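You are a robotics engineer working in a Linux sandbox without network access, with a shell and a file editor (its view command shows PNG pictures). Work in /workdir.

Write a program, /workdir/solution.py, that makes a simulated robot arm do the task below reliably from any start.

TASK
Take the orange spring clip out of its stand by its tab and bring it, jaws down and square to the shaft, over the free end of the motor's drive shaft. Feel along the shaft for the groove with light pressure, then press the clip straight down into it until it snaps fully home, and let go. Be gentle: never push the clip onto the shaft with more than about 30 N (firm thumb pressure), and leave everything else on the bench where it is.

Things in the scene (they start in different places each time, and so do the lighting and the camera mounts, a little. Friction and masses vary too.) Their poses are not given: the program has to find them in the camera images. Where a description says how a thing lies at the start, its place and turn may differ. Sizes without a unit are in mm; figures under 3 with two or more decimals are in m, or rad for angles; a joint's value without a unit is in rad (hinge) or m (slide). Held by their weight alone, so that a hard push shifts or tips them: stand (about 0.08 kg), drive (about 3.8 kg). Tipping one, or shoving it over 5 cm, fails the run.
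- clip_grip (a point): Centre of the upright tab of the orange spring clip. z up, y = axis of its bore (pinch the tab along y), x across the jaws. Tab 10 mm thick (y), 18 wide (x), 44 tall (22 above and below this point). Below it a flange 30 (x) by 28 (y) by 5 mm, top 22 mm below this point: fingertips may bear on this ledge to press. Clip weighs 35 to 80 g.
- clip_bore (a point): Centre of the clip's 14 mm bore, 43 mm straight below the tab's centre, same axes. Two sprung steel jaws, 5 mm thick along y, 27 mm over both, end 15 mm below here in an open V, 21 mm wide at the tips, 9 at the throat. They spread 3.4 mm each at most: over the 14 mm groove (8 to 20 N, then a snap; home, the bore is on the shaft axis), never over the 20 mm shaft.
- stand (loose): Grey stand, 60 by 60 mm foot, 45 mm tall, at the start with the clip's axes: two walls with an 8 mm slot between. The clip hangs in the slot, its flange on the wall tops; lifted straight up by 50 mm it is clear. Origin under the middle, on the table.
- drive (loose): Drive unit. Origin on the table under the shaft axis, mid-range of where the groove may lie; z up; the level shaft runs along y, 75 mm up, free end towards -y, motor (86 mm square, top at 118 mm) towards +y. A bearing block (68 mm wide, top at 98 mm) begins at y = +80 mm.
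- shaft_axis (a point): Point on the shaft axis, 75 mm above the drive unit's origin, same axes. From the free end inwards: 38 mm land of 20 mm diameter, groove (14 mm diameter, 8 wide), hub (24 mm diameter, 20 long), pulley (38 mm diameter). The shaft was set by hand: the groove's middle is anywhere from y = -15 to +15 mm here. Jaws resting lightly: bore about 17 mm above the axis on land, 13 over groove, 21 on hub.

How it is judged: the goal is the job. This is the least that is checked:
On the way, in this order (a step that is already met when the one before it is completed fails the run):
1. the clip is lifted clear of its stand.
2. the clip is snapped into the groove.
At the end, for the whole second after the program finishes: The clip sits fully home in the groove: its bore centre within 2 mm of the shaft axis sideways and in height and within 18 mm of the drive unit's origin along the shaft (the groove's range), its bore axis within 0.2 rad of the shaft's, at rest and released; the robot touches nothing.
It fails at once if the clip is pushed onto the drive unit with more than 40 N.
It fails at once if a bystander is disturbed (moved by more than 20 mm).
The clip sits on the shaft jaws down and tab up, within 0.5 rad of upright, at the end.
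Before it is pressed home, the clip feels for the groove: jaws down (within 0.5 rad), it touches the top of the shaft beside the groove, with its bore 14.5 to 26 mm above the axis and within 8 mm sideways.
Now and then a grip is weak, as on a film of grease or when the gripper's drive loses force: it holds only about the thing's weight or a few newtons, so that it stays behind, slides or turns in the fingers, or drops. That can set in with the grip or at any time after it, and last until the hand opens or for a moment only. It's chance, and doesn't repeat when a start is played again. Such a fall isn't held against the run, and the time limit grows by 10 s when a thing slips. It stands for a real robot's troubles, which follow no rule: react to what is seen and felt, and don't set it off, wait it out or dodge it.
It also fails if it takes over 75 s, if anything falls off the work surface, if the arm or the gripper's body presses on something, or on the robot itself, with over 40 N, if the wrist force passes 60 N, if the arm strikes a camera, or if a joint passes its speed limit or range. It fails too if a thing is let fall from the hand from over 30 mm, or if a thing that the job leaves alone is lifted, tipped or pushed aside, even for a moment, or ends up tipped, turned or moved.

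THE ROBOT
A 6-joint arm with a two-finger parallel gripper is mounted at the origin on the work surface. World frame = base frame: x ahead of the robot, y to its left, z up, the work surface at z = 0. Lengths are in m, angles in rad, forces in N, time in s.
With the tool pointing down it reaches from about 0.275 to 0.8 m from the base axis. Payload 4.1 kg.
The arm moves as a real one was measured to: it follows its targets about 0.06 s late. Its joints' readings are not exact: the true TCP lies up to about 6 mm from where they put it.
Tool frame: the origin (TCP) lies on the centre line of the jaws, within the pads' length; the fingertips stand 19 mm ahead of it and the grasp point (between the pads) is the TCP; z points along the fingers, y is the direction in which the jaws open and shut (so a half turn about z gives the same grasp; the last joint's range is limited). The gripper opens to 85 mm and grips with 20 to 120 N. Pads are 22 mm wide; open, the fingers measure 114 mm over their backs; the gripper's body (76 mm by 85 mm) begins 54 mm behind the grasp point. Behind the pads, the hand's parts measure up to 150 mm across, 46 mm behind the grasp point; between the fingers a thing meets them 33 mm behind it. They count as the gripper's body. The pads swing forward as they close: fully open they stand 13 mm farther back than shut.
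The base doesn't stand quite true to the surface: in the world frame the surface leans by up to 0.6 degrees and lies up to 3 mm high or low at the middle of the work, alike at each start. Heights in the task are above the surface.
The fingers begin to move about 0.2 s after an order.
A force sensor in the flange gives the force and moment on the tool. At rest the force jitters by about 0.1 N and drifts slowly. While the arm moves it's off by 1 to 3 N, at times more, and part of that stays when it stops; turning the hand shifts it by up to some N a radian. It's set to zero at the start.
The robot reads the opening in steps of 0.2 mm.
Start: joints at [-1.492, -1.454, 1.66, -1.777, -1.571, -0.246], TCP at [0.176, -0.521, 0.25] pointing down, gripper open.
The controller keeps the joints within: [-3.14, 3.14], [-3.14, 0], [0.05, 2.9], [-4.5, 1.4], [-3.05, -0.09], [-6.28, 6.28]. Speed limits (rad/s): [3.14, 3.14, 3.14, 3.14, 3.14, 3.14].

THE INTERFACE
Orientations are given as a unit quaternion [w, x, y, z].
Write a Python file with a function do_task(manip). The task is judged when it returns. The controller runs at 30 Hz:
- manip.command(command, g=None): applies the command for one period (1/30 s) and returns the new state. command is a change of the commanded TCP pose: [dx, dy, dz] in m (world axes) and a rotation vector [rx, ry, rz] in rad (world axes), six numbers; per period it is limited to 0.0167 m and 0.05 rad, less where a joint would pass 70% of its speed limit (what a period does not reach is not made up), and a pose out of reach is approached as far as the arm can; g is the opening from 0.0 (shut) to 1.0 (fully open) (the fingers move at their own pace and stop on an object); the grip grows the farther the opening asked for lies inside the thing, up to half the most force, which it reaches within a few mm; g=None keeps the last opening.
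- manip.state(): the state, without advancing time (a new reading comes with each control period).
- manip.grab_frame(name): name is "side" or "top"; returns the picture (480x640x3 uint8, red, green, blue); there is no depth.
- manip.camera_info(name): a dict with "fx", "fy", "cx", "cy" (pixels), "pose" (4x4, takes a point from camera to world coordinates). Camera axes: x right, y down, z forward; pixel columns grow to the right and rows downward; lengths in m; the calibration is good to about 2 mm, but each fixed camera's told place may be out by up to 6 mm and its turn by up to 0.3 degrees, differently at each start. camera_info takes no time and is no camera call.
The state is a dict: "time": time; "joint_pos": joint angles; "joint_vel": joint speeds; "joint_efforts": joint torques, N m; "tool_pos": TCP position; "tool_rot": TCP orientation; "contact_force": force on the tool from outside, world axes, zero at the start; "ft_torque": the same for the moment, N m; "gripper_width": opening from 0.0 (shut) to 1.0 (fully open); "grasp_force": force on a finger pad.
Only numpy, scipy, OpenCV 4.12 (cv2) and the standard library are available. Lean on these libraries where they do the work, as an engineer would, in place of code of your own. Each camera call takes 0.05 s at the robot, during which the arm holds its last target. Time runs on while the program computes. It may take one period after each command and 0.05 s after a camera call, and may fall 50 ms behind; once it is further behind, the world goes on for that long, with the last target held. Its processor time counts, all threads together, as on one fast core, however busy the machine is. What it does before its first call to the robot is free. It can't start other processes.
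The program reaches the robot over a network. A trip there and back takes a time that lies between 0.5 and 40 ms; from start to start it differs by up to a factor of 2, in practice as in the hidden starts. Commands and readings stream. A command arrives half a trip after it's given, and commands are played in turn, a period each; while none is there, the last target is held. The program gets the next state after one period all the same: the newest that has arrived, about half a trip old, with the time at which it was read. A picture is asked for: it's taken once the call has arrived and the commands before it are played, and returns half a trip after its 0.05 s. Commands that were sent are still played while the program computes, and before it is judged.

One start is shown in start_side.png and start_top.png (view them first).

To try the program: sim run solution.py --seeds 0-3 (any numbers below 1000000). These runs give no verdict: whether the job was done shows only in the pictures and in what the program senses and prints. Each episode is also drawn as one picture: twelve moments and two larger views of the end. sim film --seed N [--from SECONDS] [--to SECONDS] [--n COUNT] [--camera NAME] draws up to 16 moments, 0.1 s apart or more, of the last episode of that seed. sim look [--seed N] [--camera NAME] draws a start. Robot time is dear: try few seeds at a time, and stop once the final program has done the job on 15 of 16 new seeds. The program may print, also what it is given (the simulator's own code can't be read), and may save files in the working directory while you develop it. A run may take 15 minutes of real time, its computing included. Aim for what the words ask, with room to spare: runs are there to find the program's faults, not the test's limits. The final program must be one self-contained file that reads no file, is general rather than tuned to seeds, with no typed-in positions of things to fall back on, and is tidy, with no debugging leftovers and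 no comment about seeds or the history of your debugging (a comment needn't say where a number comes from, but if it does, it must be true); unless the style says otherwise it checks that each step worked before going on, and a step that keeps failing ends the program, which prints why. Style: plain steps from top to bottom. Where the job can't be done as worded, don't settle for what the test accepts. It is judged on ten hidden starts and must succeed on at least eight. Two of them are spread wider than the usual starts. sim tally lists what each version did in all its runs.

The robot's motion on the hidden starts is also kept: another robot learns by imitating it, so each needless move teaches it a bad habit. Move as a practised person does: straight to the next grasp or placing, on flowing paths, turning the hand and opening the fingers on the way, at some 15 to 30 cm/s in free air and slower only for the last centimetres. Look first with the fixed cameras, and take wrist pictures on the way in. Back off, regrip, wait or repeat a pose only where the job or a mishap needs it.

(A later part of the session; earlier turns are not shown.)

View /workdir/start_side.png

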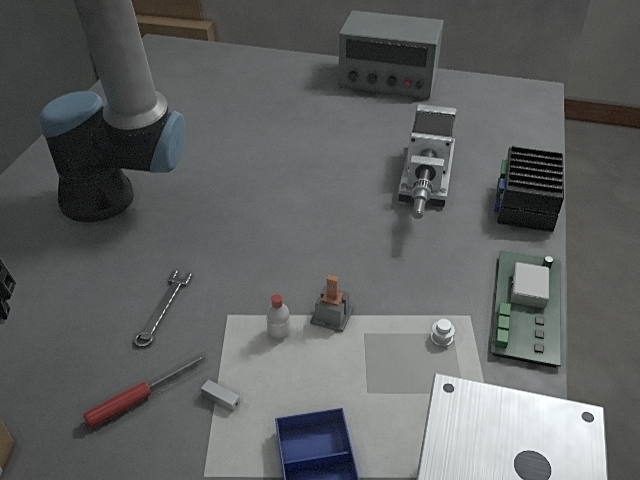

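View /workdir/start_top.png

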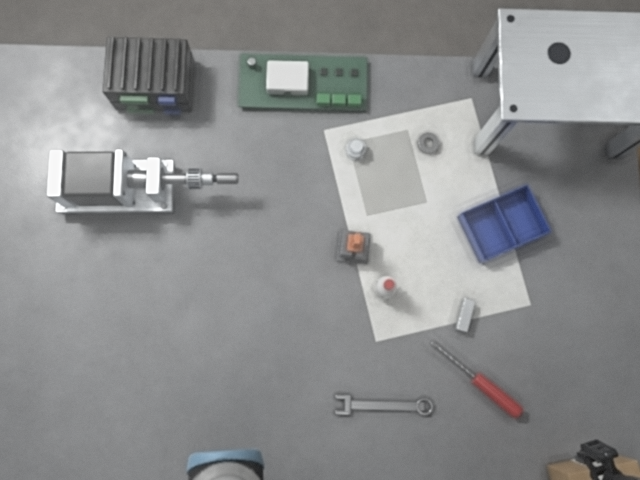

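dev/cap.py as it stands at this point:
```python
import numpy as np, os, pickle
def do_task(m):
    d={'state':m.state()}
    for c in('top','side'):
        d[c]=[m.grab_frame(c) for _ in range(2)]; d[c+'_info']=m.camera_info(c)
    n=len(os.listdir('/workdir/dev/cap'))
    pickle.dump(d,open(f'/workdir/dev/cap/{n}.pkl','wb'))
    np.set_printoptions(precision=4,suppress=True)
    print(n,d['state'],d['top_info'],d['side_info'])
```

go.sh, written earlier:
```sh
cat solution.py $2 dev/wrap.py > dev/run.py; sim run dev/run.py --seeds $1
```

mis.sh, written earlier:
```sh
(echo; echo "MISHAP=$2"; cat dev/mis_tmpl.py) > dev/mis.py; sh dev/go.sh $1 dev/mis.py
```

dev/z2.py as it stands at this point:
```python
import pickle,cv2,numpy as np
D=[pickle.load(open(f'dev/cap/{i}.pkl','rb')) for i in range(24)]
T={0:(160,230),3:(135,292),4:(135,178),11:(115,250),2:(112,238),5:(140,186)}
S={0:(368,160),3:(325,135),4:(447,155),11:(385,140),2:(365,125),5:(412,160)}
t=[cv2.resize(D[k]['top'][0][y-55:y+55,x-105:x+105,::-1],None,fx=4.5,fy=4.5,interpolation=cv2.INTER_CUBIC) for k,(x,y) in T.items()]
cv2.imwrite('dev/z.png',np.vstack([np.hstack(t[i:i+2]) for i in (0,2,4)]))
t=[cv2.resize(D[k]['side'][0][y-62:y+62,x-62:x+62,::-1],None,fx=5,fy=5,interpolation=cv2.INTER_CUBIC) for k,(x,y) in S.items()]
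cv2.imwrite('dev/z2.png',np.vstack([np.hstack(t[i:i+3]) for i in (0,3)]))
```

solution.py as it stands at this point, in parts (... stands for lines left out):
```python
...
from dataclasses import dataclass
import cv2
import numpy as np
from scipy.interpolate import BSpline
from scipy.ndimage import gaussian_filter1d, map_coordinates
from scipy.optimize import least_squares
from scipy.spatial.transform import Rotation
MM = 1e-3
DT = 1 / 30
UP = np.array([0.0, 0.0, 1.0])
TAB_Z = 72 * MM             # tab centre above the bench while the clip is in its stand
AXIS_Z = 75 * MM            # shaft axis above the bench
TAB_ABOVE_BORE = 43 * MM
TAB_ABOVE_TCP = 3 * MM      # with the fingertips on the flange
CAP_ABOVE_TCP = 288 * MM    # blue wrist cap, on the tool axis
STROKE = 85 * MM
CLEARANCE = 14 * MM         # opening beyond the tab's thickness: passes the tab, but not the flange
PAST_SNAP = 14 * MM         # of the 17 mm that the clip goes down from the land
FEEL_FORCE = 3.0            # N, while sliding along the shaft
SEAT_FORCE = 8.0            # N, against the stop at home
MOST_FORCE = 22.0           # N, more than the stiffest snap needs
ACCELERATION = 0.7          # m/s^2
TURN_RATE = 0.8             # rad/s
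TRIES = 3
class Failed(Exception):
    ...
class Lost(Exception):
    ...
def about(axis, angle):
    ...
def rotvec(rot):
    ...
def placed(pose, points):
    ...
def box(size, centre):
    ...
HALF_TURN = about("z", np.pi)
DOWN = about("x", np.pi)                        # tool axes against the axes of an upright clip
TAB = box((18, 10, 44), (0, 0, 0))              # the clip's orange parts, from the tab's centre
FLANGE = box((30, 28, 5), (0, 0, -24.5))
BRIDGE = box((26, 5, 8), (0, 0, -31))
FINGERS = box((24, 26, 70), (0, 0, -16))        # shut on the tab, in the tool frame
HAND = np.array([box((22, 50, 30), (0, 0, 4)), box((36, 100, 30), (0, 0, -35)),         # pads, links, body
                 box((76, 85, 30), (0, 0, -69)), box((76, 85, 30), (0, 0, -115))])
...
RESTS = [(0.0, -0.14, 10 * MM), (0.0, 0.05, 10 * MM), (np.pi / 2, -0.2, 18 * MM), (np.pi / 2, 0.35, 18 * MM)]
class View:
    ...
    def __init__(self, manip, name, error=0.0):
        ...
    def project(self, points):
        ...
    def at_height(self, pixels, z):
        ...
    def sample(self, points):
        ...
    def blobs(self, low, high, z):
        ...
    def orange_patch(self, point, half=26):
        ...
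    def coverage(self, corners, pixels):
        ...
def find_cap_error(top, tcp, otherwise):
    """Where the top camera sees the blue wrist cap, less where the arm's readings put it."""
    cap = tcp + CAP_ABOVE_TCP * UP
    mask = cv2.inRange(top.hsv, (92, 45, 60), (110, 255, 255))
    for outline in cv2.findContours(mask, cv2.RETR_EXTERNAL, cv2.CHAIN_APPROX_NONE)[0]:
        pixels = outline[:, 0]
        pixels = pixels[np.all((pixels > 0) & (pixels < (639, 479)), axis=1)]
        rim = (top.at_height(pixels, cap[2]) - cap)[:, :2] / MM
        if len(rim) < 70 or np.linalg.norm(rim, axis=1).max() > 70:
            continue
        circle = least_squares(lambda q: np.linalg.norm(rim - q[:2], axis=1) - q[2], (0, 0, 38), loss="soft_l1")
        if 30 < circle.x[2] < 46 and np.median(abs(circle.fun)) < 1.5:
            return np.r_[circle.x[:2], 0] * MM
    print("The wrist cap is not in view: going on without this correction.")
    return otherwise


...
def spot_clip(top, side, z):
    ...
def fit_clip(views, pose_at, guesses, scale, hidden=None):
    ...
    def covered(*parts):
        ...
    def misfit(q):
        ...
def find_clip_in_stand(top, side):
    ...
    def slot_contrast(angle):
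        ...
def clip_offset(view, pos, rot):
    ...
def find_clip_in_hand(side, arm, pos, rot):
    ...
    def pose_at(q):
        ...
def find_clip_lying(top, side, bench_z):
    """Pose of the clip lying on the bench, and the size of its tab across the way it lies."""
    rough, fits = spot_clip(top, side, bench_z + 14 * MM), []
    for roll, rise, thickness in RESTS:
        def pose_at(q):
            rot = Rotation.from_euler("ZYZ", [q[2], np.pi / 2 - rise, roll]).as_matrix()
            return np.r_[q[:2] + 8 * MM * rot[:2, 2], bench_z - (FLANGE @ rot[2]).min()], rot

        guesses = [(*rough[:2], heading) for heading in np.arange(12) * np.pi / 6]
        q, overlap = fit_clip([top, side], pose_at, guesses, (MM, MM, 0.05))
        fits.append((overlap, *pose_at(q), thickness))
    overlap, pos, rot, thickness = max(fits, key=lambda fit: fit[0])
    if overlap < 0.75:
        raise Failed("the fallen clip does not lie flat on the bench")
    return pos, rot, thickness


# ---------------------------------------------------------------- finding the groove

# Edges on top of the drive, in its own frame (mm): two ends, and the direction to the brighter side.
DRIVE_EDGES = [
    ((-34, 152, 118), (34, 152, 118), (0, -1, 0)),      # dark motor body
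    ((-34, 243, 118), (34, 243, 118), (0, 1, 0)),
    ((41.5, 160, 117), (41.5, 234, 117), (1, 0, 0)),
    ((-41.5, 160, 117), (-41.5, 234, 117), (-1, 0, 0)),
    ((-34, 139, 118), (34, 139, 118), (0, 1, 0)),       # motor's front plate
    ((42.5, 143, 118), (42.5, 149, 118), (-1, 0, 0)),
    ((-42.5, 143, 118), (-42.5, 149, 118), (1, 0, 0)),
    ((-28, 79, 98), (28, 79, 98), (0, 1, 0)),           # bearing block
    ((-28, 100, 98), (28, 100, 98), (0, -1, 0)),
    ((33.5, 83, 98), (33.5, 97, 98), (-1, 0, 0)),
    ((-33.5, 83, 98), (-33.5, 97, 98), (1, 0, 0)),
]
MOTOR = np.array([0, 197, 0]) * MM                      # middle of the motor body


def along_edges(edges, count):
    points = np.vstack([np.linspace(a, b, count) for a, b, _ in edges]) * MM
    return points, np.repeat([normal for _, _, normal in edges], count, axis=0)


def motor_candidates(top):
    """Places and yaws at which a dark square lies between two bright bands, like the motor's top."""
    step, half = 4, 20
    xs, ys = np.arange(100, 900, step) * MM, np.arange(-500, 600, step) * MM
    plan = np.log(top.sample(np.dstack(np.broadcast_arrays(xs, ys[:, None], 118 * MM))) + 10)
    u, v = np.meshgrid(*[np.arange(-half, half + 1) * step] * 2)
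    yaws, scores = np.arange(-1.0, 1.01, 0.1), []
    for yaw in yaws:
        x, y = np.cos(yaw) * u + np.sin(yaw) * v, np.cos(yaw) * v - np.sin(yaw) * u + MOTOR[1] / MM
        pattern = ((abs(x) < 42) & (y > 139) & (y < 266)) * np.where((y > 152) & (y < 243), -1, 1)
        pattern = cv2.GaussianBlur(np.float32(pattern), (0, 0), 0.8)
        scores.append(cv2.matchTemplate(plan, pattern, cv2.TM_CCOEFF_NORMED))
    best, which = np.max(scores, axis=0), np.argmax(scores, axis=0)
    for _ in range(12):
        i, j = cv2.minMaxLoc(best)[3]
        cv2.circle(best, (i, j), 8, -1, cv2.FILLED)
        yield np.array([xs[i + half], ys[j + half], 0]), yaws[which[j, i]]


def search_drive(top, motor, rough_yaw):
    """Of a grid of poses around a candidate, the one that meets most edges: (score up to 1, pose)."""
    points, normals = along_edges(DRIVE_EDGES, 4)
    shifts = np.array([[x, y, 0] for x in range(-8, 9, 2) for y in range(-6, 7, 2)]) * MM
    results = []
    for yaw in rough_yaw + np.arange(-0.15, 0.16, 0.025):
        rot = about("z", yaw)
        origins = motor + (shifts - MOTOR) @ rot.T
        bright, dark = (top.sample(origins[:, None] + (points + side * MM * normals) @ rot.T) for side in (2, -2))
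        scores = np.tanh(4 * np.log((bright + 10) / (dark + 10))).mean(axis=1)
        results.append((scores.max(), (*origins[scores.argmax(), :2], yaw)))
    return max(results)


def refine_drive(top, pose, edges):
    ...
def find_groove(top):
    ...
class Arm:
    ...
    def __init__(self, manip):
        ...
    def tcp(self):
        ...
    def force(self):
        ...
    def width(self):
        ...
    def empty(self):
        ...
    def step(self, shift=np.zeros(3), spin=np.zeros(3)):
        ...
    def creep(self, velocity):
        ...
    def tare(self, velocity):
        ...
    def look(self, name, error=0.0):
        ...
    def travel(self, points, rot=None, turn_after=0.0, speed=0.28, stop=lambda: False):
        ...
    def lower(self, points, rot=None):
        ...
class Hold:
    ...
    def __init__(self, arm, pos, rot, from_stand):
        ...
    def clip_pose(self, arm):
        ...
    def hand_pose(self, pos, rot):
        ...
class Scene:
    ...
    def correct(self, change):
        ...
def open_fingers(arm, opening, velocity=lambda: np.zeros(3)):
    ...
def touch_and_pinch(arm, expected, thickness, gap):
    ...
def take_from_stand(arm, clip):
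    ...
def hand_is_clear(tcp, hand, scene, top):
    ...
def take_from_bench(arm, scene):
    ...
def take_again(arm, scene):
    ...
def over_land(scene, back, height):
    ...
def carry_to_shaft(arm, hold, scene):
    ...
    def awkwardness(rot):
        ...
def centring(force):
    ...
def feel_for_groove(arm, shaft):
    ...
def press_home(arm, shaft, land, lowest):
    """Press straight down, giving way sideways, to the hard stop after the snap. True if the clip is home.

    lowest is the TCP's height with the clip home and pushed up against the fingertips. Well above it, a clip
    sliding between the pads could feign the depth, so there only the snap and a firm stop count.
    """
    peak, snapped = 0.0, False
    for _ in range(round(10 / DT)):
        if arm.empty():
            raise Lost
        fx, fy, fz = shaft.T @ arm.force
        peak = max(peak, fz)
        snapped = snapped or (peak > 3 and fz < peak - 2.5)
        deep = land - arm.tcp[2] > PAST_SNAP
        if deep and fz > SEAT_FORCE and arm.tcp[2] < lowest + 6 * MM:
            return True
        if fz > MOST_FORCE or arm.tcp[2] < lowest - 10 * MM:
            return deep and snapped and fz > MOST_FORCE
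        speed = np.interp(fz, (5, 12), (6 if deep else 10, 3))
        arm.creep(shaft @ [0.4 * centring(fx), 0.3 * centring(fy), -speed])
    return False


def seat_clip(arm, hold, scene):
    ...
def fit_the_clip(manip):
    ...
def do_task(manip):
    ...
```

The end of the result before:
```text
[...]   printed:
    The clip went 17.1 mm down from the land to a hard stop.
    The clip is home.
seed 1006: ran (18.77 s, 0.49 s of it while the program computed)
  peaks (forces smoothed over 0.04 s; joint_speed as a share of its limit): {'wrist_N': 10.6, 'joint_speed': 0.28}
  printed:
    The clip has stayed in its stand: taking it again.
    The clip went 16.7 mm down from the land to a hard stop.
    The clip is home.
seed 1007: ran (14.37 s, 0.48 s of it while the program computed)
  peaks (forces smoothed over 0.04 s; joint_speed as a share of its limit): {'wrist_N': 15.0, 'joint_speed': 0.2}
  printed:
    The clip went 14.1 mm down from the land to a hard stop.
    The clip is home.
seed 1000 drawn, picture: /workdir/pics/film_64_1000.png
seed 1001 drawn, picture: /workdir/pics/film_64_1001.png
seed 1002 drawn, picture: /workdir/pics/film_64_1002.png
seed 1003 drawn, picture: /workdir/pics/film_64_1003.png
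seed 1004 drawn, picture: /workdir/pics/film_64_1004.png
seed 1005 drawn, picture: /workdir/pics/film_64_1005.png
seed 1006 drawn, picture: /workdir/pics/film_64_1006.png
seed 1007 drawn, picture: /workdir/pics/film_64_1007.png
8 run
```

```bash
cd /workdir; python3 - <<'E'
import cv2,numpy as np
t=[]
for n in(1002,1007,1003,1000):
    im=cv2.imread(f'pics/film_64_{n}.png')[675:,600:]; m=cv2.inRange(cv2.cvtColor(im,cv2.COLOR_BGR2HSV),(6,70,50),(16,255,255)); m[:90]=0; m[300:]=0; m[:,:230]=0; m[:,480:]=0
    _,_,s,c=cv2.connectedComponentsWithStats(m); x,y=c[1+s[1:,4].argmax()]
    t.append(cv2.resize(cv2.getRectSubPix(im,(70,70),(x,y+5)),(450,450),interpolation=cv2.INTER_CUBIC))
cv2.imwrite('dev/z2.png',np.hstack(t))
E
sh dev/go.sh 1002; sh dev/go.sh 1007
```

View /workdir/dev/z2.png

```text
seed 1002: ran (14.77 s, 0.22 s of it while the program computed)
  peaks (forces smoothed over 0.04 s; joint_speed as a share of its limit): {'wrist_N': 11.7, 'joint_speed': 0.29}
  printed:
    The clip went 16.8 mm down from the land to a hard stop.
    The clip is home.
    log 8944_0
seed 1002 drawn, picture: /workdir/pics/film_65_1002.png
1 run
seed 1007: ran (14.56 s, 0.24 s of it while the program computed)
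  peaks (forces smoothed over 0.04 s; joint_speed as a share of its limit): {'wrist_N': 10.89, 'joint_speed': 0.2}
  printed:
    The clip went 16.9 mm down from the land to a hard stop.
    The clip is home.
    log 1462_0
seed 1007 drawn, picture: /workdir/pics/film_66_1007.png
1 run
```

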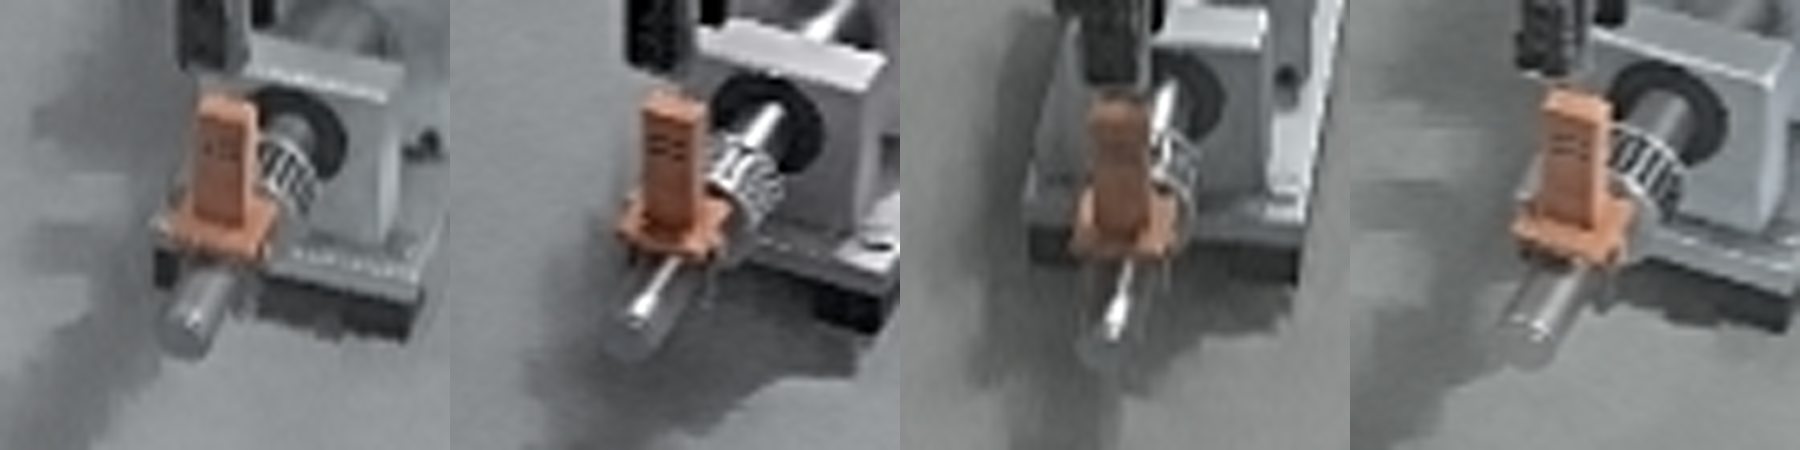

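```bash
cd /workdir; python3 - <<'E'
s=open('solution.py').read()
s=s.replace('''        snapped = snapped or (peak > 3 and fz < peak - 2.5)
        deep = land - arm.tcp[2] > PAST_SNAP
''','''        snapped = snapped or (peak > 3 and fz < min(peak - 2.5, peak / 2))
        deep = land - arm.tcp[2] > (LEAST_DEPTH if snapped else PAST_SNAP)
''').replace('''down from the land

''','''down from the land
LEAST_DEPTH = 9 * MM        # enough once the snap is felt: a slack grip makes the land seem lower than it is

''',1)
open('solution.py','w').write(s)
E
sh dev/mis.sh 28 "('weak',95,9.93)"; sh dev/mis.sh 29 "('weak',95,9.91)"; sh dev/mis.sh 30 "('weak',75,9.94)"
```

```text
seed 28: ran (15.29 s, 0.13 s of it while the program computed)
  peaks (forces smoothed over 0.04 s; joint_speed as a share of its limit): {'wrist_N': 10.85, 'joint_speed': 0.25}
  printed:
    The wrist cap is not in view: going on without this correction.
    The clip went 19.6 mm down from the land to a hard stop.
    The clip is home.
    log 1107_0
seed 28 drawn, picture: /workdir/pics/film_67_28.png
1 run
seed 29: ran (14.94 s, 0.19 s of it while the program computed)
  peaks (forces smoothed over 0.04 s; joint_speed as a share of its limit): {'wrist_N': 11.58, 'joint_speed': 0.21}
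  printed:
    The clip went 17.4 mm down from the land to a hard stop.
    The clip is home.
    log 1032_0
seed 29 drawn, picture: /workdir/pics/film_68_29.png
1 run
seed 30: ran (15.2 s, 0.17 s of it while the program computed)
  peaks (forces smoothed over 0.04 s; joint_speed as a share of its limit): {'wrist_N': 12.64, 'joint_speed': 0.22}
  printed:
    The clip went 17.0 mm down from the land to a hard stop.
    The clip is home.
    log 8713_0
seed 30 drawn, picture: /workdir/pics/film_69_30.png
1 run
```

```bash
cd /workdir; python3 - <<'E'
import pickle,glob
from solution import *
import solution
L,p=pickle.load(open('dev/log/1107_0.pkl','rb'))
t=[x for x in p[2:] if x[0]=='top']; print([x[3]['tool_pos'].round(3) for x in t])
cv2.imwrite('dev/z2.png',np.hstack([np.hstack([x[1][...,::-1],cv2.cvtColor(cv2.inRange(cv2.cvtColor(x[1],cv2.COLOR_RGB2HSV),(92,45,60),(110,255,255)),8)]) for x in t]).reshape(480,-1,3)[:, :].copy())
class M:
    def __init__(s,x): s.x=x
    def grab_frame(s,n): return s.x[1]
    def camera_info(s,n): return s.x[2]
ls=solution.least_squares
def spy(*a,**k):
    r=ls(*a,**k); print('   ',r.x.round(1),np.median(abs(r.fun)).round(2),len(r.fun),end=''); return r
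solution.least_squares=spy
for f in sorted(glob.glob('dev/log/*')):
    L,p=pickle.load(open(f,'rb')); print(f[8:],end='')
    for x in p[2:]:
        if x[0]=='top' and x[3]['tool_pos'][1]>-.5: find_cap_error(View(M(x),''),x[3]['tool_pos'],0)
    print()
E
```

View /workdir/dev/z2.png

```text
[array([ 0.573, -0.165,  0.127]), array([0.51 , 0.181, 0.177])]
1032_0.pkl    [-1.5 -0.4 38.7] 0.66 185    [-1.2 -3.9 39.1] 1.2 203
1107_0.pkl    [-0.7  1.4 35.8] 0.95 170    [-1.1  3.4 38.7] 2.29 193The wrist cap is not in view: going on without this correction.

1164_0.pkl    [-3.1  2.5 37.4] 0.63 176    [-3.3  2.8 37.6] 0.64 185
1199_0.pkl    [ 0.8  1.4 38.1] 0.78 175
1317_0.pkl    [-5.  -2.7 38.3] 0.79 174
1462_0.pkl    [-5.3 -2.3 36.2] 0.91 168    [-4.8 -5.8 37.9] 0.76 189
1474_0.pkl    [ 0.3 -1.8 39.2] 0.68 177    [ 6.5 -0.6 40.2] 1.22 186
1499_0.pkl    [-2.  -5.3 37.6] 0.63 171
1547_0.pkl    [-4.1 -1.3 38.4] 0.73 181    [ 1.4 -6.2 40.3] 0.91 195
1672_0.pkl    [ 4.1 -0.3 40.2] 0.84 187    [ 4.9  3.1 39.7] 1.12 200
1871_0.pkl    [-1.6 -6.9 38.1] 0.61 166
187_0.pkl    [-4.4 -0.5 37.6] 1.09 178    [-1.8 -1.5 38.2] 0.79 189
2159_0.pkl    [-9.3  3.3 38.1] 0.86 174    [-6.1  1.7 39.8] 1.31 201
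2179_0.pkl    [-10.7  -1.9  38.1] 0.85 173    [-9.7 -2.5 38.4] 0.74 193
558_0.pkl    [-0.4 -8.9 37.5] 0.82 169
579_0.pkl    [-2.  -3.4 37.4] 0.49 173
7357_0.pkl    [-5.3 -3.8 37.7] 0.57 174
7820_0.pkl    [-8.2 -2.4 38.2] 0.79 172
7991_0.pkl    [-4.  -8.2 39.1] 1.0 177    [-2.5 -6.2 38.3] 0.83 189
8082_0.pkl    [-7.6  4.6 38.8] 1.13 169    [-3.9  2.4 39.7] 1.51 177The wrist cap is not in view: going on without this correction.
    [-3.6  2.4 40. ] 1.58 186The wrist cap is not in view: going on without this correction.

820_0.pkl    [-7.6  6.8 37.9] 0.72 183
8438_0.pkl    [-5.2 -1.1 35.4] 0.62 179    [-1.8 -3.3 35.8] 0.83 186
8507_0.pkl    [-5.7 -8.6 38.4] 1.24 175    [-5.5 -6.3 38.3] 0.66 186
8614_0.pkl    [-8.7 -0.8 37. ] 0.57 172    [-6.3 -2.5 39.9] 1.14 195
8713_0.pkl    [-7.8 -2.6 37.1] 0.42 193    [-5.  -6.4 39.6] 1.3 193
8944_0.pkl    [ 2.5 -7.7 38.2] 0.7 169    [ 2.4 -6.3 38.9] 0.81 186
8983_0.pkl    [-2.4 -0.6 37.1] 0.62 179    [ 1.  -1.3 38.3] 1.05 183
9133_0.pkl    [ 3.6  0.2 38.1] 0.8 168
9354_0.pkl    [ 1.3 -0.8 38.2] 0.72 182    [ 4.1 -2.1 39.2] 0.94 188    [ 4.1 -2.5 39.3] 1.16 198
9365_0.pkl    [-6.2 -2.7 38.9] 0.65 174
9650_0.pkl    [-4.3 -1.3 39. ] 0.6 176    [-1.6 -2.7 39.5] 0.72 188
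9706_0.pkl    [ 1.9 -5.3 38. ] 0.59 168
9775_0.pkl    [ 5.3 -3.1 39.3] 0.82 170
```

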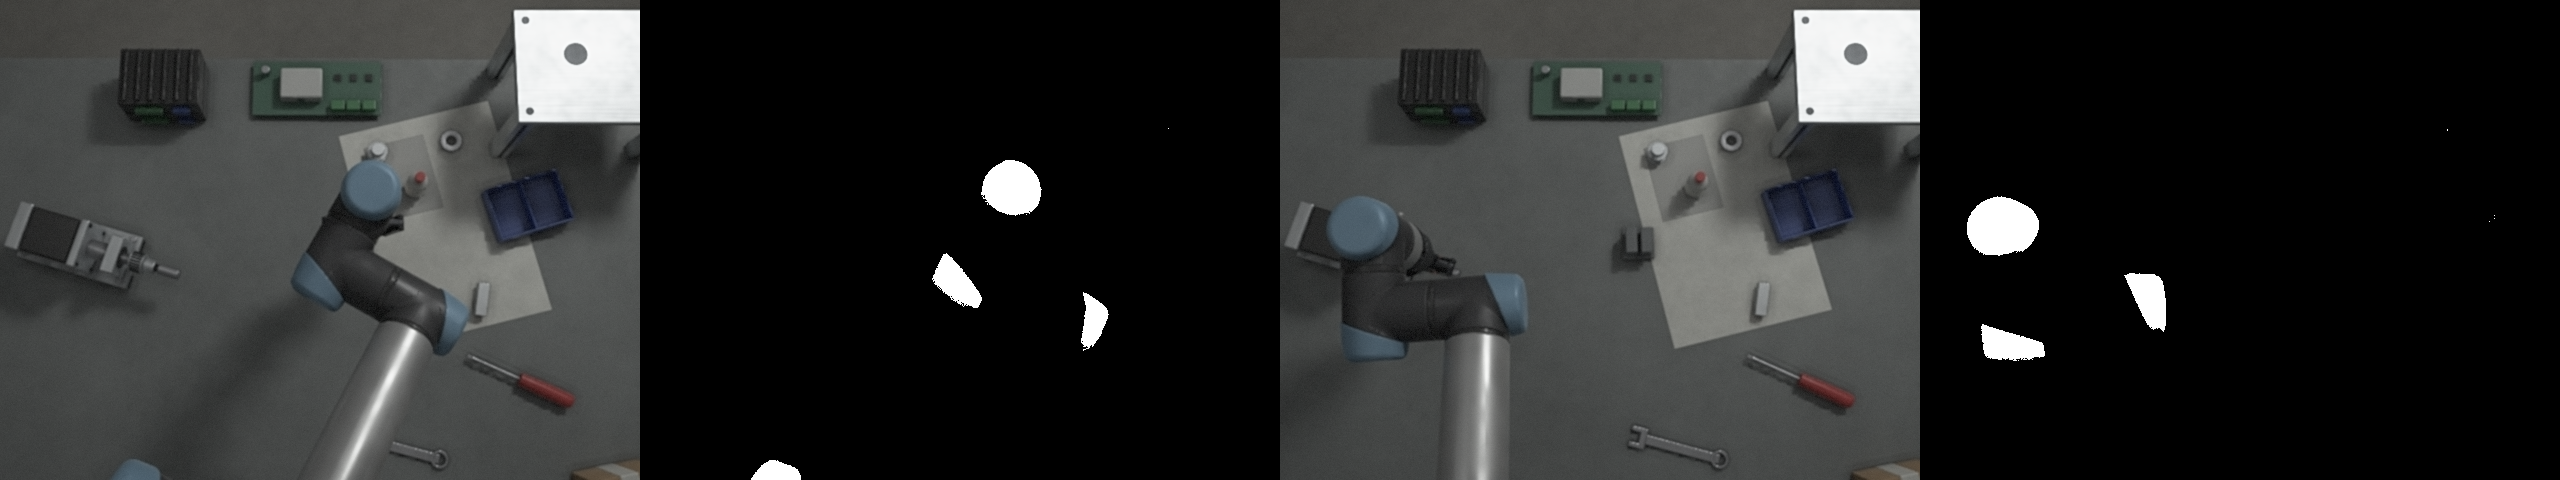

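```bash
cd /workdir; sed -i 's/(92, 45, 60), (110/(92, 50, 45), (110/; s/np.median(abs(circle.fun)) < 1.5/np.median(abs(circle.fun)) < 3/' solution.py; python3 - <<'E'
import pickle,glob
from solution import *
import solution
class M:
    def __init__(s,x): s.x=x
    def grab_frame(s,n): return s.x[1]
    def camera_info(s,n): return s.x[2]
ls=solution.least_squares
def spy(*a,**k):
    r=ls(*a,**k); print('   ',r.x.round(1),np.median(abs(r.fun)).round(2),end=''); return r
solution.least_squares=spy
for f in sorted(glob.glob('dev/log/*')):
    L,p=pickle.load(open(f,'rb')); print(f[8:],end='')
    for x in p[2:]:
        if x[0]=='top' and x[3]['tool_pos'][1]>-.5: find_cap_error(View(M(x),''),x[3]['tool_pos'],0)
    print()
E
```

```bash
cd /workdir; sim run solution.py --seeds 2000-2007 | tee dev/f2.txt | grep -v "drawn\|printed"
```

```text
1032_0.pkl    [-1.9 -0.4 38.3] 0.86    [-1.6 -4.3 38.9] 0.96
1107_0.pkl    [-3.4  2.1 36.8] 0.63    [-2.4  2.7 39.3] 1.98
1164_0.pkl    [-3.9  2.7 37.5] 0.62    [-4.1  2.8 37.6] 0.61
1199_0.pkl    [ 0.9  1.3 37.7] 0.8
1317_0.pkl    [-4.6 -2.6 37.6] 0.76
1462_0.pkl    [-5.1 -1.7 34.9] 1.04    [-5.3 -6.1 37.3] 0.87
1474_0.pkl    [ 0.3 -2.1 38.9] 0.74    [ 6.5 -1.2 39.9] 1.42
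1499_0.pkl    [-1.8 -5.1 37.2] 0.76
1547_0.pkl    [-4.  -1.4 38. ] 0.69    [ 1.3 -6.5 39.8] 1.19
1672_0.pkl    [ 4.1 -0.6 40.1] 0.9    [ 4.7  2.6 39.3] 1.26
1871_0.pkl    [-1.3 -6.7 37.6] 0.74
187_0.pkl    [-4.3 -0.2 37.1] 1.2    [-1.7 -1.4 37.7] 0.66
2159_0.pkl    [-9.3  3.2 37.5] 0.77    [-6.2  1.7 39.1] 1.37
2179_0.pkl    [-10.3  -2.   37.4] 0.91    [-9.4 -2.1 37.7] 0.68
558_0.pkl    [-1.8 -8.6 37.8] 0.76
579_0.pkl    [-2.2 -3.6 37. ] 0.44
7357_0.pkl    [-5.8 -4.  37.6] 0.76
7820_0.pkl    [-8.1 -2.2 37.8] 0.96
7991_0.pkl    [-4.2 -8.4 38.6] 1.12    [-3.6 -6.6 37.6] 0.86
8082_0.pkl    [-7.5  4.6 38.3] 1.0    [-3.7  2.  39.3] 1.59    [-3.6  2.1 39.6] 1.62
820_0.pkl    [-8.   6.7 37.6] 0.79
8438_0.pkl    [-6.9 -0.1 36.3] 0.49    [-4.9 -3.  37.9] 0.9
8507_0.pkl    [-5.5 -8.4 38. ] 1.19    [-5.4 -5.9 37.8] 0.59
8614_0.pkl    [-8.2 -1.  36.4] 0.49    [-6.2 -2.2 39.3] 0.95
8713_0.pkl    [-7.5 -2.7 36.4] 0.31    [-4.8 -6.5 39.1] 1.1
8944_0.pkl    [ 2.  -7.8 37.9] 0.76    [ 1.8 -6.7 38.9] 0.85
8983_0.pkl    [-2.3 -1.  36.4] 0.45    [ 0.9 -1.4 37.9] 0.91
9133_0.pkl    [ 3.5 -0.1 37.6] 0.84
9354_0.pkl    [ 1.4 -0.9 37.7] 0.84    [ 4.1 -2.8 38.3] 1.08    [ 4.4 -3.3 38.5] 1.25
9365_0.pkl    [-6.5 -2.9 38.8] 0.66
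9650_0.pkl    [-4.2 -1.5 38.8] 0.61    [-1.7 -2.4 38.8] 0.8
9706_0.pkl    [ 1.  -5.5 37.7] 0.6
9775_0.pkl    [ 4.9 -3.7 38.9] 1.03
```

```text
seed 2000: ran (15.15 s, 0.27 s of it while the program computed)
  peaks (forces smoothed over 0.04 s; joint_speed as a share of its limit): {'wrist_N': 10.47, 'joint_speed': 0.19}
    The clip went 16.9 mm down from the land to a hard stop.
    The clip is home.
seed 2001: ran (14.94 s, 0.26 s of it while the program computed)
  peaks (forces smoothed over 0.04 s; joint_speed as a share of its limit): {'wrist_N': 10.78, 'joint_speed': 0.19}
    The clip went 16.7 mm down from the land to a hard stop.
    The clip is home.
seed 2002: ran (15.59 s, 0.3 s of it while the program computed)
  peaks (forces smoothed over 0.04 s; joint_speed as a share of its limit): {'wrist_N': 10.27, 'joint_speed': 0.35}
    The clip went 16.9 mm down from the land to a hard stop.
    The clip is home.
seed 2003: ran (14.62 s, 0.17 s of it while the program computed)
  peaks (forces smoothed over 0.04 s; joint_speed as a share of its limit): {'wrist_N': 10.72, 'joint_speed': 0.21}
    The clip went 16.9 mm down from the land to a hard stop.
    The clip is home.
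seed 2004: ran (14.82 s, 0.15 s of it while the program computed)
  peaks (forces smoothed over 0.04 s; joint_speed as a share of its limit): {'wrist_N': 9.92, 'joint_speed': 0.17}
    The clip went 16.9 mm down from the land to a hard stop.
    The clip is home.
seed 2005: ran (14.9 s, 0.17 s of it while the program computed)
  peaks (forces smoothed over 0.04 s; joint_speed as a share of its limit): {'wrist_N': 10.78, 'joint_speed': 0.18}
    The clip went 17.0 mm down from the land to a hard stop.
    The clip is home.
seed 2006: ran (1.67 s, 0.18 s of it while the program computed)
  peaks (forces smoothed over 0.04 s; joint_speed as a share of its limit): {'wrist_N': 0.03, 'joint_speed': 0.0}
    Stopped: the drive and its groove are not to be seen.
seed 2007: ran (15.11 s, 0.19 s of it while the program computed)
  peaks (forces smoothed over 0.04 s; joint_speed as a share of its limit): {'wrist_N': 10.62, 'joint_speed': 0.18}
    The clip went 16.8 mm down from the land to a hard stop.
    The clip is home.
8 run
```

```bash
cd /workdir; sim run dev/cap.py --seeds 2006 >/dev/null; python3 - <<'E'
import pickle
from solution import *
np.set_printoptions(precision=3,suppress=True)
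d=pickle.load(open('dev/cap/24.pkl','rb'))
class M:
    def grab_frame(s,n): return d[n][0]
    def camera_info(s,n): return d[n+'_info']
top=View(M(),'top')
for m,y in motor_candidates(top): sc,p=search_drive(top,m,y); print(m,round(y,2),round(sc,2),np.array(p))
cv2.imwrite('dev/z.png',cv2.resize(np.hstack([d['top'][0],d['side'][0]])[...,::-1],None,fx=1.5,fy=1.5))
E
```

View /workdir/dev/z.png

```text
[ 0.576 -0.14   0.   ] 0.6 0.11 [ 0.679 -0.306  0.525]
[ 0.592 -0.404  0.   ] -0.0 0.26 [ 0.606 -0.601  0.1  ]
[ 0.304 -0.42   0.   ] 0.1 0.07 [ 0.309 -0.619  0.025]
[0.632 0.508 0.   ] 1.0 0.03 [0.789 0.379 0.925]
[0.58  0.144 0.   ] -0.8 0.11 [ 0.464 -0.008 -0.65 ]
[0.632 0.472 0.   ] 1.0 0.04 [0.779 0.335 0.85 ]
[ 0.544 -0.144  0.   ] 0.1 0.09 [ 0.542 -0.341 -0.05 ]
[0.804 0.136 0.   ] 1.0 0.27 [0.981 0.046 1.1  ]
[ 0.8   -0.104  0.   ] -0.9 0.18 [ 0.646 -0.226 -0.9  ]
[0.8   0.104 0.   ] 1.0 0.16 [ 0.966 -0.012  1.   ]
[0.556 0.168 0.   ] -0.7 0.12 [ 0.447  0.004 -0.625]
[ 0.272 -0.416  0.   ] 0.9 0.07 [ 0.421 -0.542  0.85 ]
```

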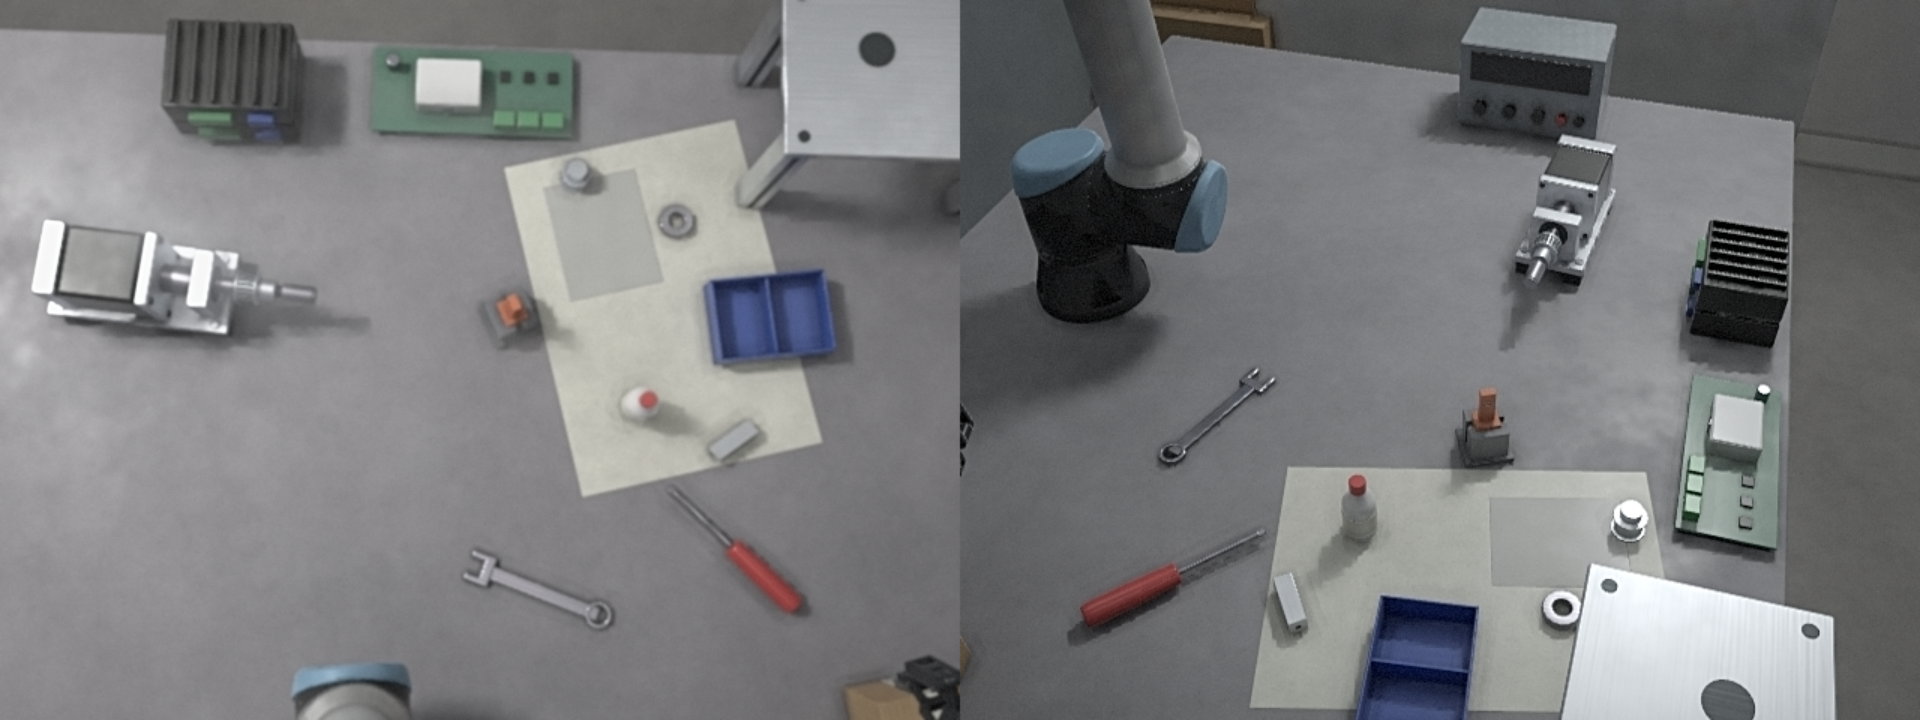

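```bash
cd /workdir; python3 - <<'E'
s=open('solution.py').read()
a=s.index('def motor_candidates'); b=s.index('def search_drive')
s=s[:a]+'''def motor_candidates(top):
    """Places and yaws at which the picture's edges run like those of the motor's top, however it is lit."""
    step, half = 3 * MM, 25
    xs, ys = np.arange(0.15, 0.9, step), np.arange(-0.3, 0.6, step)
    plan = np.log(top.sample(np.dstack(np.broadcast_arrays(xs, ys[:, None], 118 * MM))) + 10)
    slope = np.dstack([cv2.Sobel(plan, -1, 1, 0), cv2.Sobel(plan, -1, 0, 1)])
    slope /= np.linalg.norm(slope, axis=2, keepdims=True) + 0.8
    points, normals = along_edges(MOTOR_EDGES, 12)
    yaws, scores = np.arange(-1.0, 1.01, 0.1), []
    for yaw in yaws:
        rot = about("z", yaw)[:2]
        cols, rows = np.round(rot @ (points - MOTOR).T / step).astype(int) + half
        pattern = np.zeros((2 * half + 1, 2 * half + 1, 2), np.float32)
        np.add.at(pattern, (rows, cols), normals @ rot.T)
        scores.append(cv2.matchTemplate(slope, pattern, cv2.TM_CCORR))
    best, which = np.max(scores, axis=0), np.argmax(scores, axis=0)
    for _ in range(6):
        i, j = cv2.minMaxLoc(best)[3]
        cv2.circle(best, (i, j), 4, -1, cv2.FILLED)
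        yield np.array([xs[i + half], ys[j + half], 0]), yaws[which[j, i]]


'''+s[b:]
s=s.replace('''DRIVE_EDGES = [
    ((-34, 152''','''MOTOR_EDGES = [
    ((-34, 152''').replace("# dark motor body","# black body").replace("# motor's front plate","# front plate").replace('''    ((-28, 79, 98)''',''']
DRIVE_EDGES = MOTOR_EDGES + [
    ((-28, 79, 98)''')
open('solution.py','w').write(s)
E
mkdir -p dev/lk; for s in $(seq 3000 3149); do for c in top side; do p=$(sim look --seed $s --camera $c | awk '{print $2}'); mv $p dev/lk/${s}_$c.png; done; done
cat > dev/t7.py <<'E'
import sys,glob,pickle,time; sys.path.insert(0,'.')
from solution import *
import solution
np.set_printoptions(precision=3,suppress=True,linewidth=200)
class M:
    def __init__(s,f,i): s.f,s.i=f,i
    def grab_frame(s,n): return s.f
    def camera_info(s,n): return s.i
D=[pickle.load(open(f'dev/cap/{i}.pkl','rb')) for i in range(25)]
S=[(f'cap{k}',[View(M(d[c][0],d[c+'_info']),c) for c in('top','side')]) for k,d in enumerate(D)]
for f in sorted(glob.glob('dev/log/*')):
    L,p=pickle.load(open(f,'rb')); S.append((f,[View(M(x[1],x[2]),'') for x in p[:2]]))
def nom(c):
    T=np.eye(4); T[:3,3]=np.mean([d[c+'_info']['pose'][:3,3] for d in D],0); T[:3,:3]=Rotation.from_matrix([d[c+'_info']['pose'][:3,:3] for d in D]).mean().as_matrix(); return dict(D[0][c+'_info'],pose=T)
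for s in range(3000,3150): S.append((s,[View(M(cv2.imread(f'dev/lk/{s}_{c}.png')[...,::-1].copy(),nom(c)),c) for c in('top','side')]))
tiles=[];sc=[];ov=[];T=[]
for n,(top,side) in S:
    r=[search_drive(top,*m)[0] for m in motor_candidates(top)]; sc.append(max(r))
    if np.argmax(r) or max(r)<.65: print(n,np.array(r))
    try:
        t=time.process_time(); g,R=find_groove(top); T.append(time.process_time()-t)
        X,Y=np.meshgrid(np.arange(-50,60,.75),np.arange(-24,24,.75))
        im=cv2.cvtColor(top.sample(np.dstack([Y,X,X*0])*MM@R.T+g).astype(np.uint8),8); cv2.line(im,(0,32),(10,32),(0,0,255)); cv2.line(im,(67,0),(67,16),(0,0,255)); cv2.line(im,(67,48),(67,64),(0,0,255)); tiles.append(im)
    except Failed as e: print(n,e)
    o=(6,70,50),(16,255,255)
    try: c,R=find_clip_in_stand(top,side); ov.append(rotvec(R)[2])
    except Failed as e: print(n,e,min([np.linalg.norm(a-b) for a in top.blobs(*o,.06) for b in side.blobs(*o,.06) if .25<np.hypot(*a[:2])<.82],default=None))
print(len(S),np.sort(sc)[:8],np.mean(T),min(ov),max(ov))
tiles+=[tiles[0]*0]*(-len(tiles)%13)
cv2.imwrite('dev/z.png',np.vstack([np.hstack(tiles[i:i+13]) for i in range(0,len(tiles),13)]))
E
OPENBLAS_NUM_THREADS=1 python3 dev/t7.py
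```

View /workdir/dev/z.png

```text
3024 [0.64  0.258 0.236 0.53  0.585 0.229]
3060 [0.603 0.423 0.516 0.324 0.26  0.257]
3076 the clip is not to be seen 0.0488599151390828
3086 the clip is not to be seen 0.04410689704491683
3102 [0.632 0.242 0.604 0.342 0.186 0.28 ]
3114 the clip is not to be seen 0.04704508362388905
3134 the clip is not to be seen 0.04270341269507825
208 [0.603 0.632 0.64  0.663 0.669 0.678 0.713 0.721] 0.5989437467740389 -0.5275528090446251 0.5236319051772954
```

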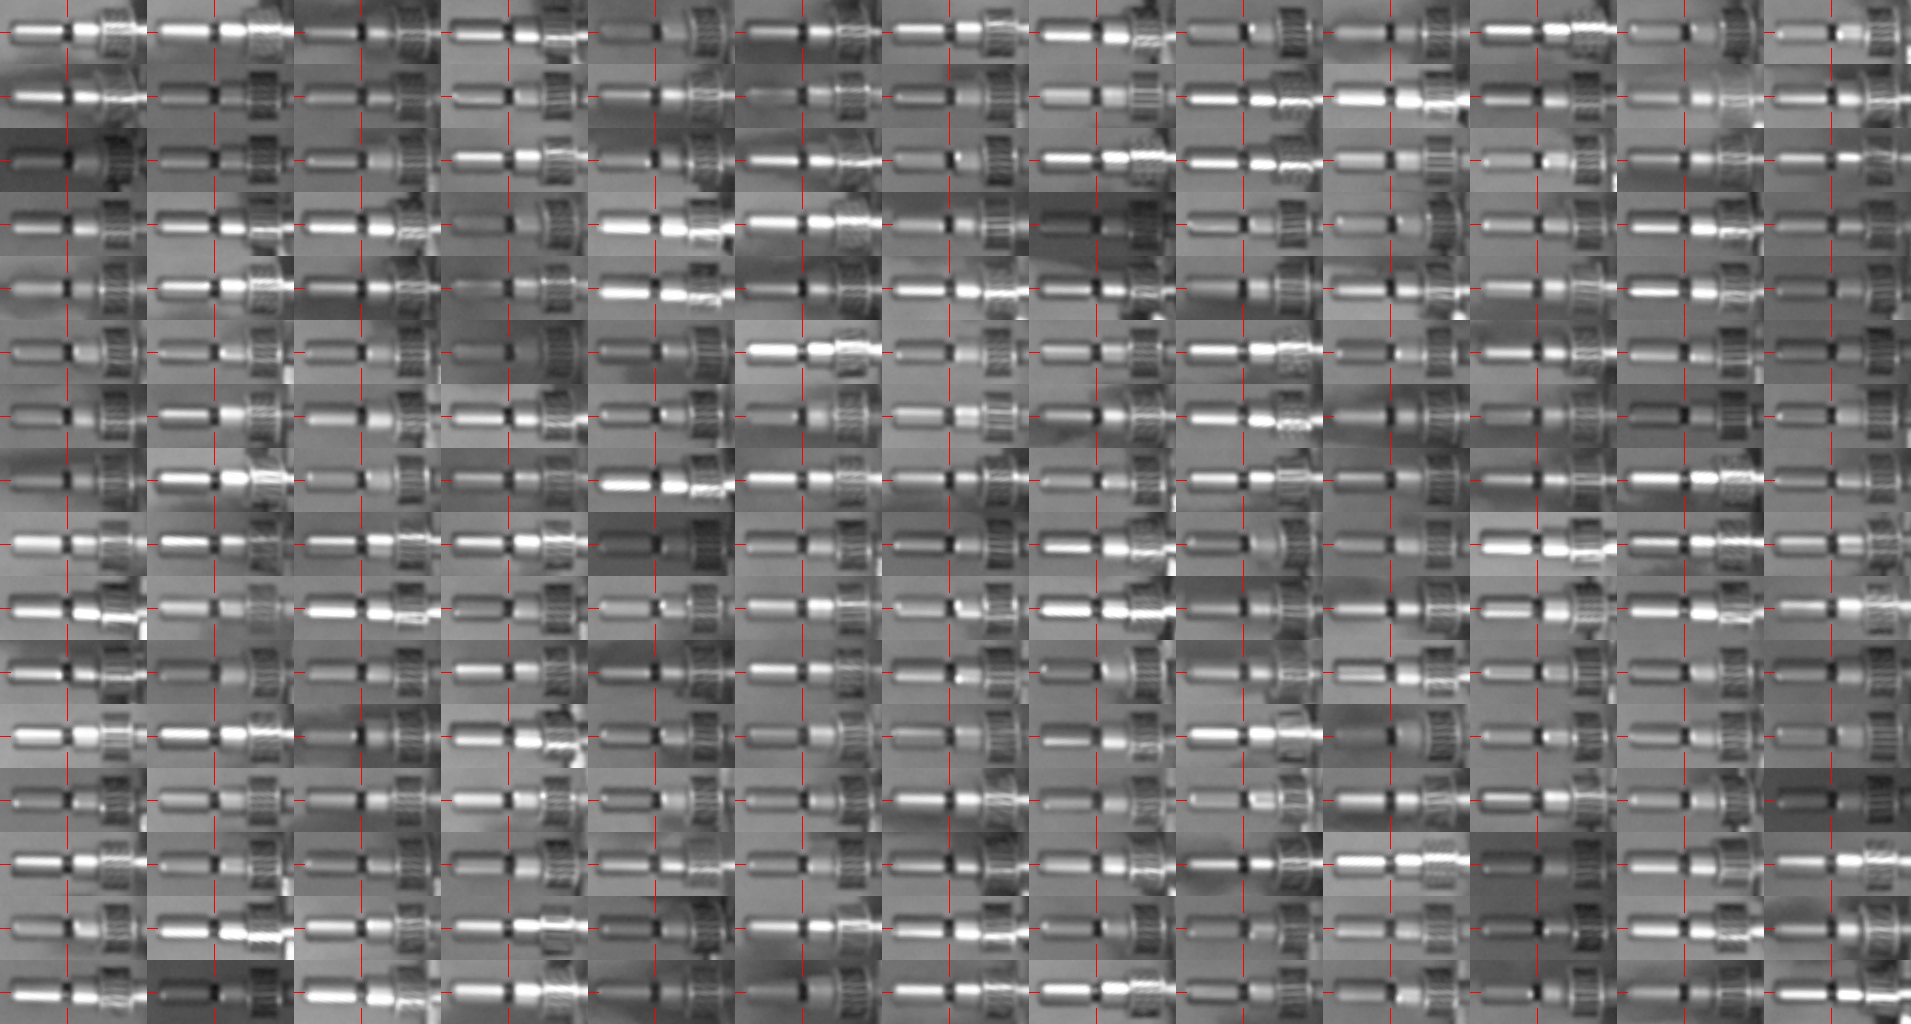

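```bash
cd /workdir; sed -i 's/    for _ in range(6):\n        i, j/X/' solution.py; python3 - <<'E'
s=open('solution.py').read()
s=s.replace('''    for _ in range(6):
        i, j''','''    for _ in range(4):
        i, j''')
open('solution.py','w').write(s)
t=open('dev/t7.py').read()
t=t[:t.index('tiles=[]')]+'''
R=[]
o=(6,70,50),(16,255,255)
for n,(top,side) in S:
    d,a,b=min([(np.linalg.norm(a-b),tuple(a),tuple(b)) for a in top.blobs(*o,.06) for b in side.blobs(*o,.06) if .25<np.hypot(*a[:2])<.82])
    ar=[];cr=[]
    for v,p in((top,a),(side,b)):
        x,y=v.project(np.array(p)).astype(int); ar.append(cv2.inRange(v.hsv[y-26:y+26,x-26:x+26],*o).sum()//255); cr.append(cv2.resize(v.rgb[y-26:y+26,x-26:x+26,::-1],(156,156)))
    q,ov=fit_clip([top], lambda q: (np.array([q[0], q[1], TAB_Z]), about("z", q[2])),[(*a[:2], yaw) for yaw in np.arange(-0.7, 0.71, 0.2)], (MM, MM, 0.05))
    R.append((n,ar[0],ar[1],ov,d,np.vstack(cr)))
rows=[]
for k,sg in((1,1),(2,1),(3,1),(4,-1)):
    r=sorted(R,key=lambda r:sg*r[k])[:8]; print([(x[0],round(float(x[k]),3)) for x in r]); rows.append(np.hstack([x[5] for x in r]))
cv2.imwrite('dev/z.png',np.vstack(rows))
'''
open('dev/t8.py','w').write(t)
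E
OPENBLAS_NUM_THREADS=1 python3 dev/t8.py
```

View /workdir/dev/z.png

```text
Traceback (most recent call last):
  File "/workdir/dev/t8.py", line 23, in <module>
    x,y=v.project(np.array(p)).astype(int); ar.append(cv2.inRange(v.hsv[y-26:y+26,x-26:x+26],*o).sum()//255); cr.append(cv2.resize(v.rgb[y-26:y+26,x-26:x+26,::-1],(156,156)))
                                                      ~~~~~~~~~~~^^^^^^^^^^^^^^^^^^^^^^^^^^^^^^^
cv2.error: OpenCV(4.12.0) /io/opencv/modules/core/src/arithm.cpp:2036: error: (-215:Assertion failed) ! _src.empty() in function 'inRange'
```

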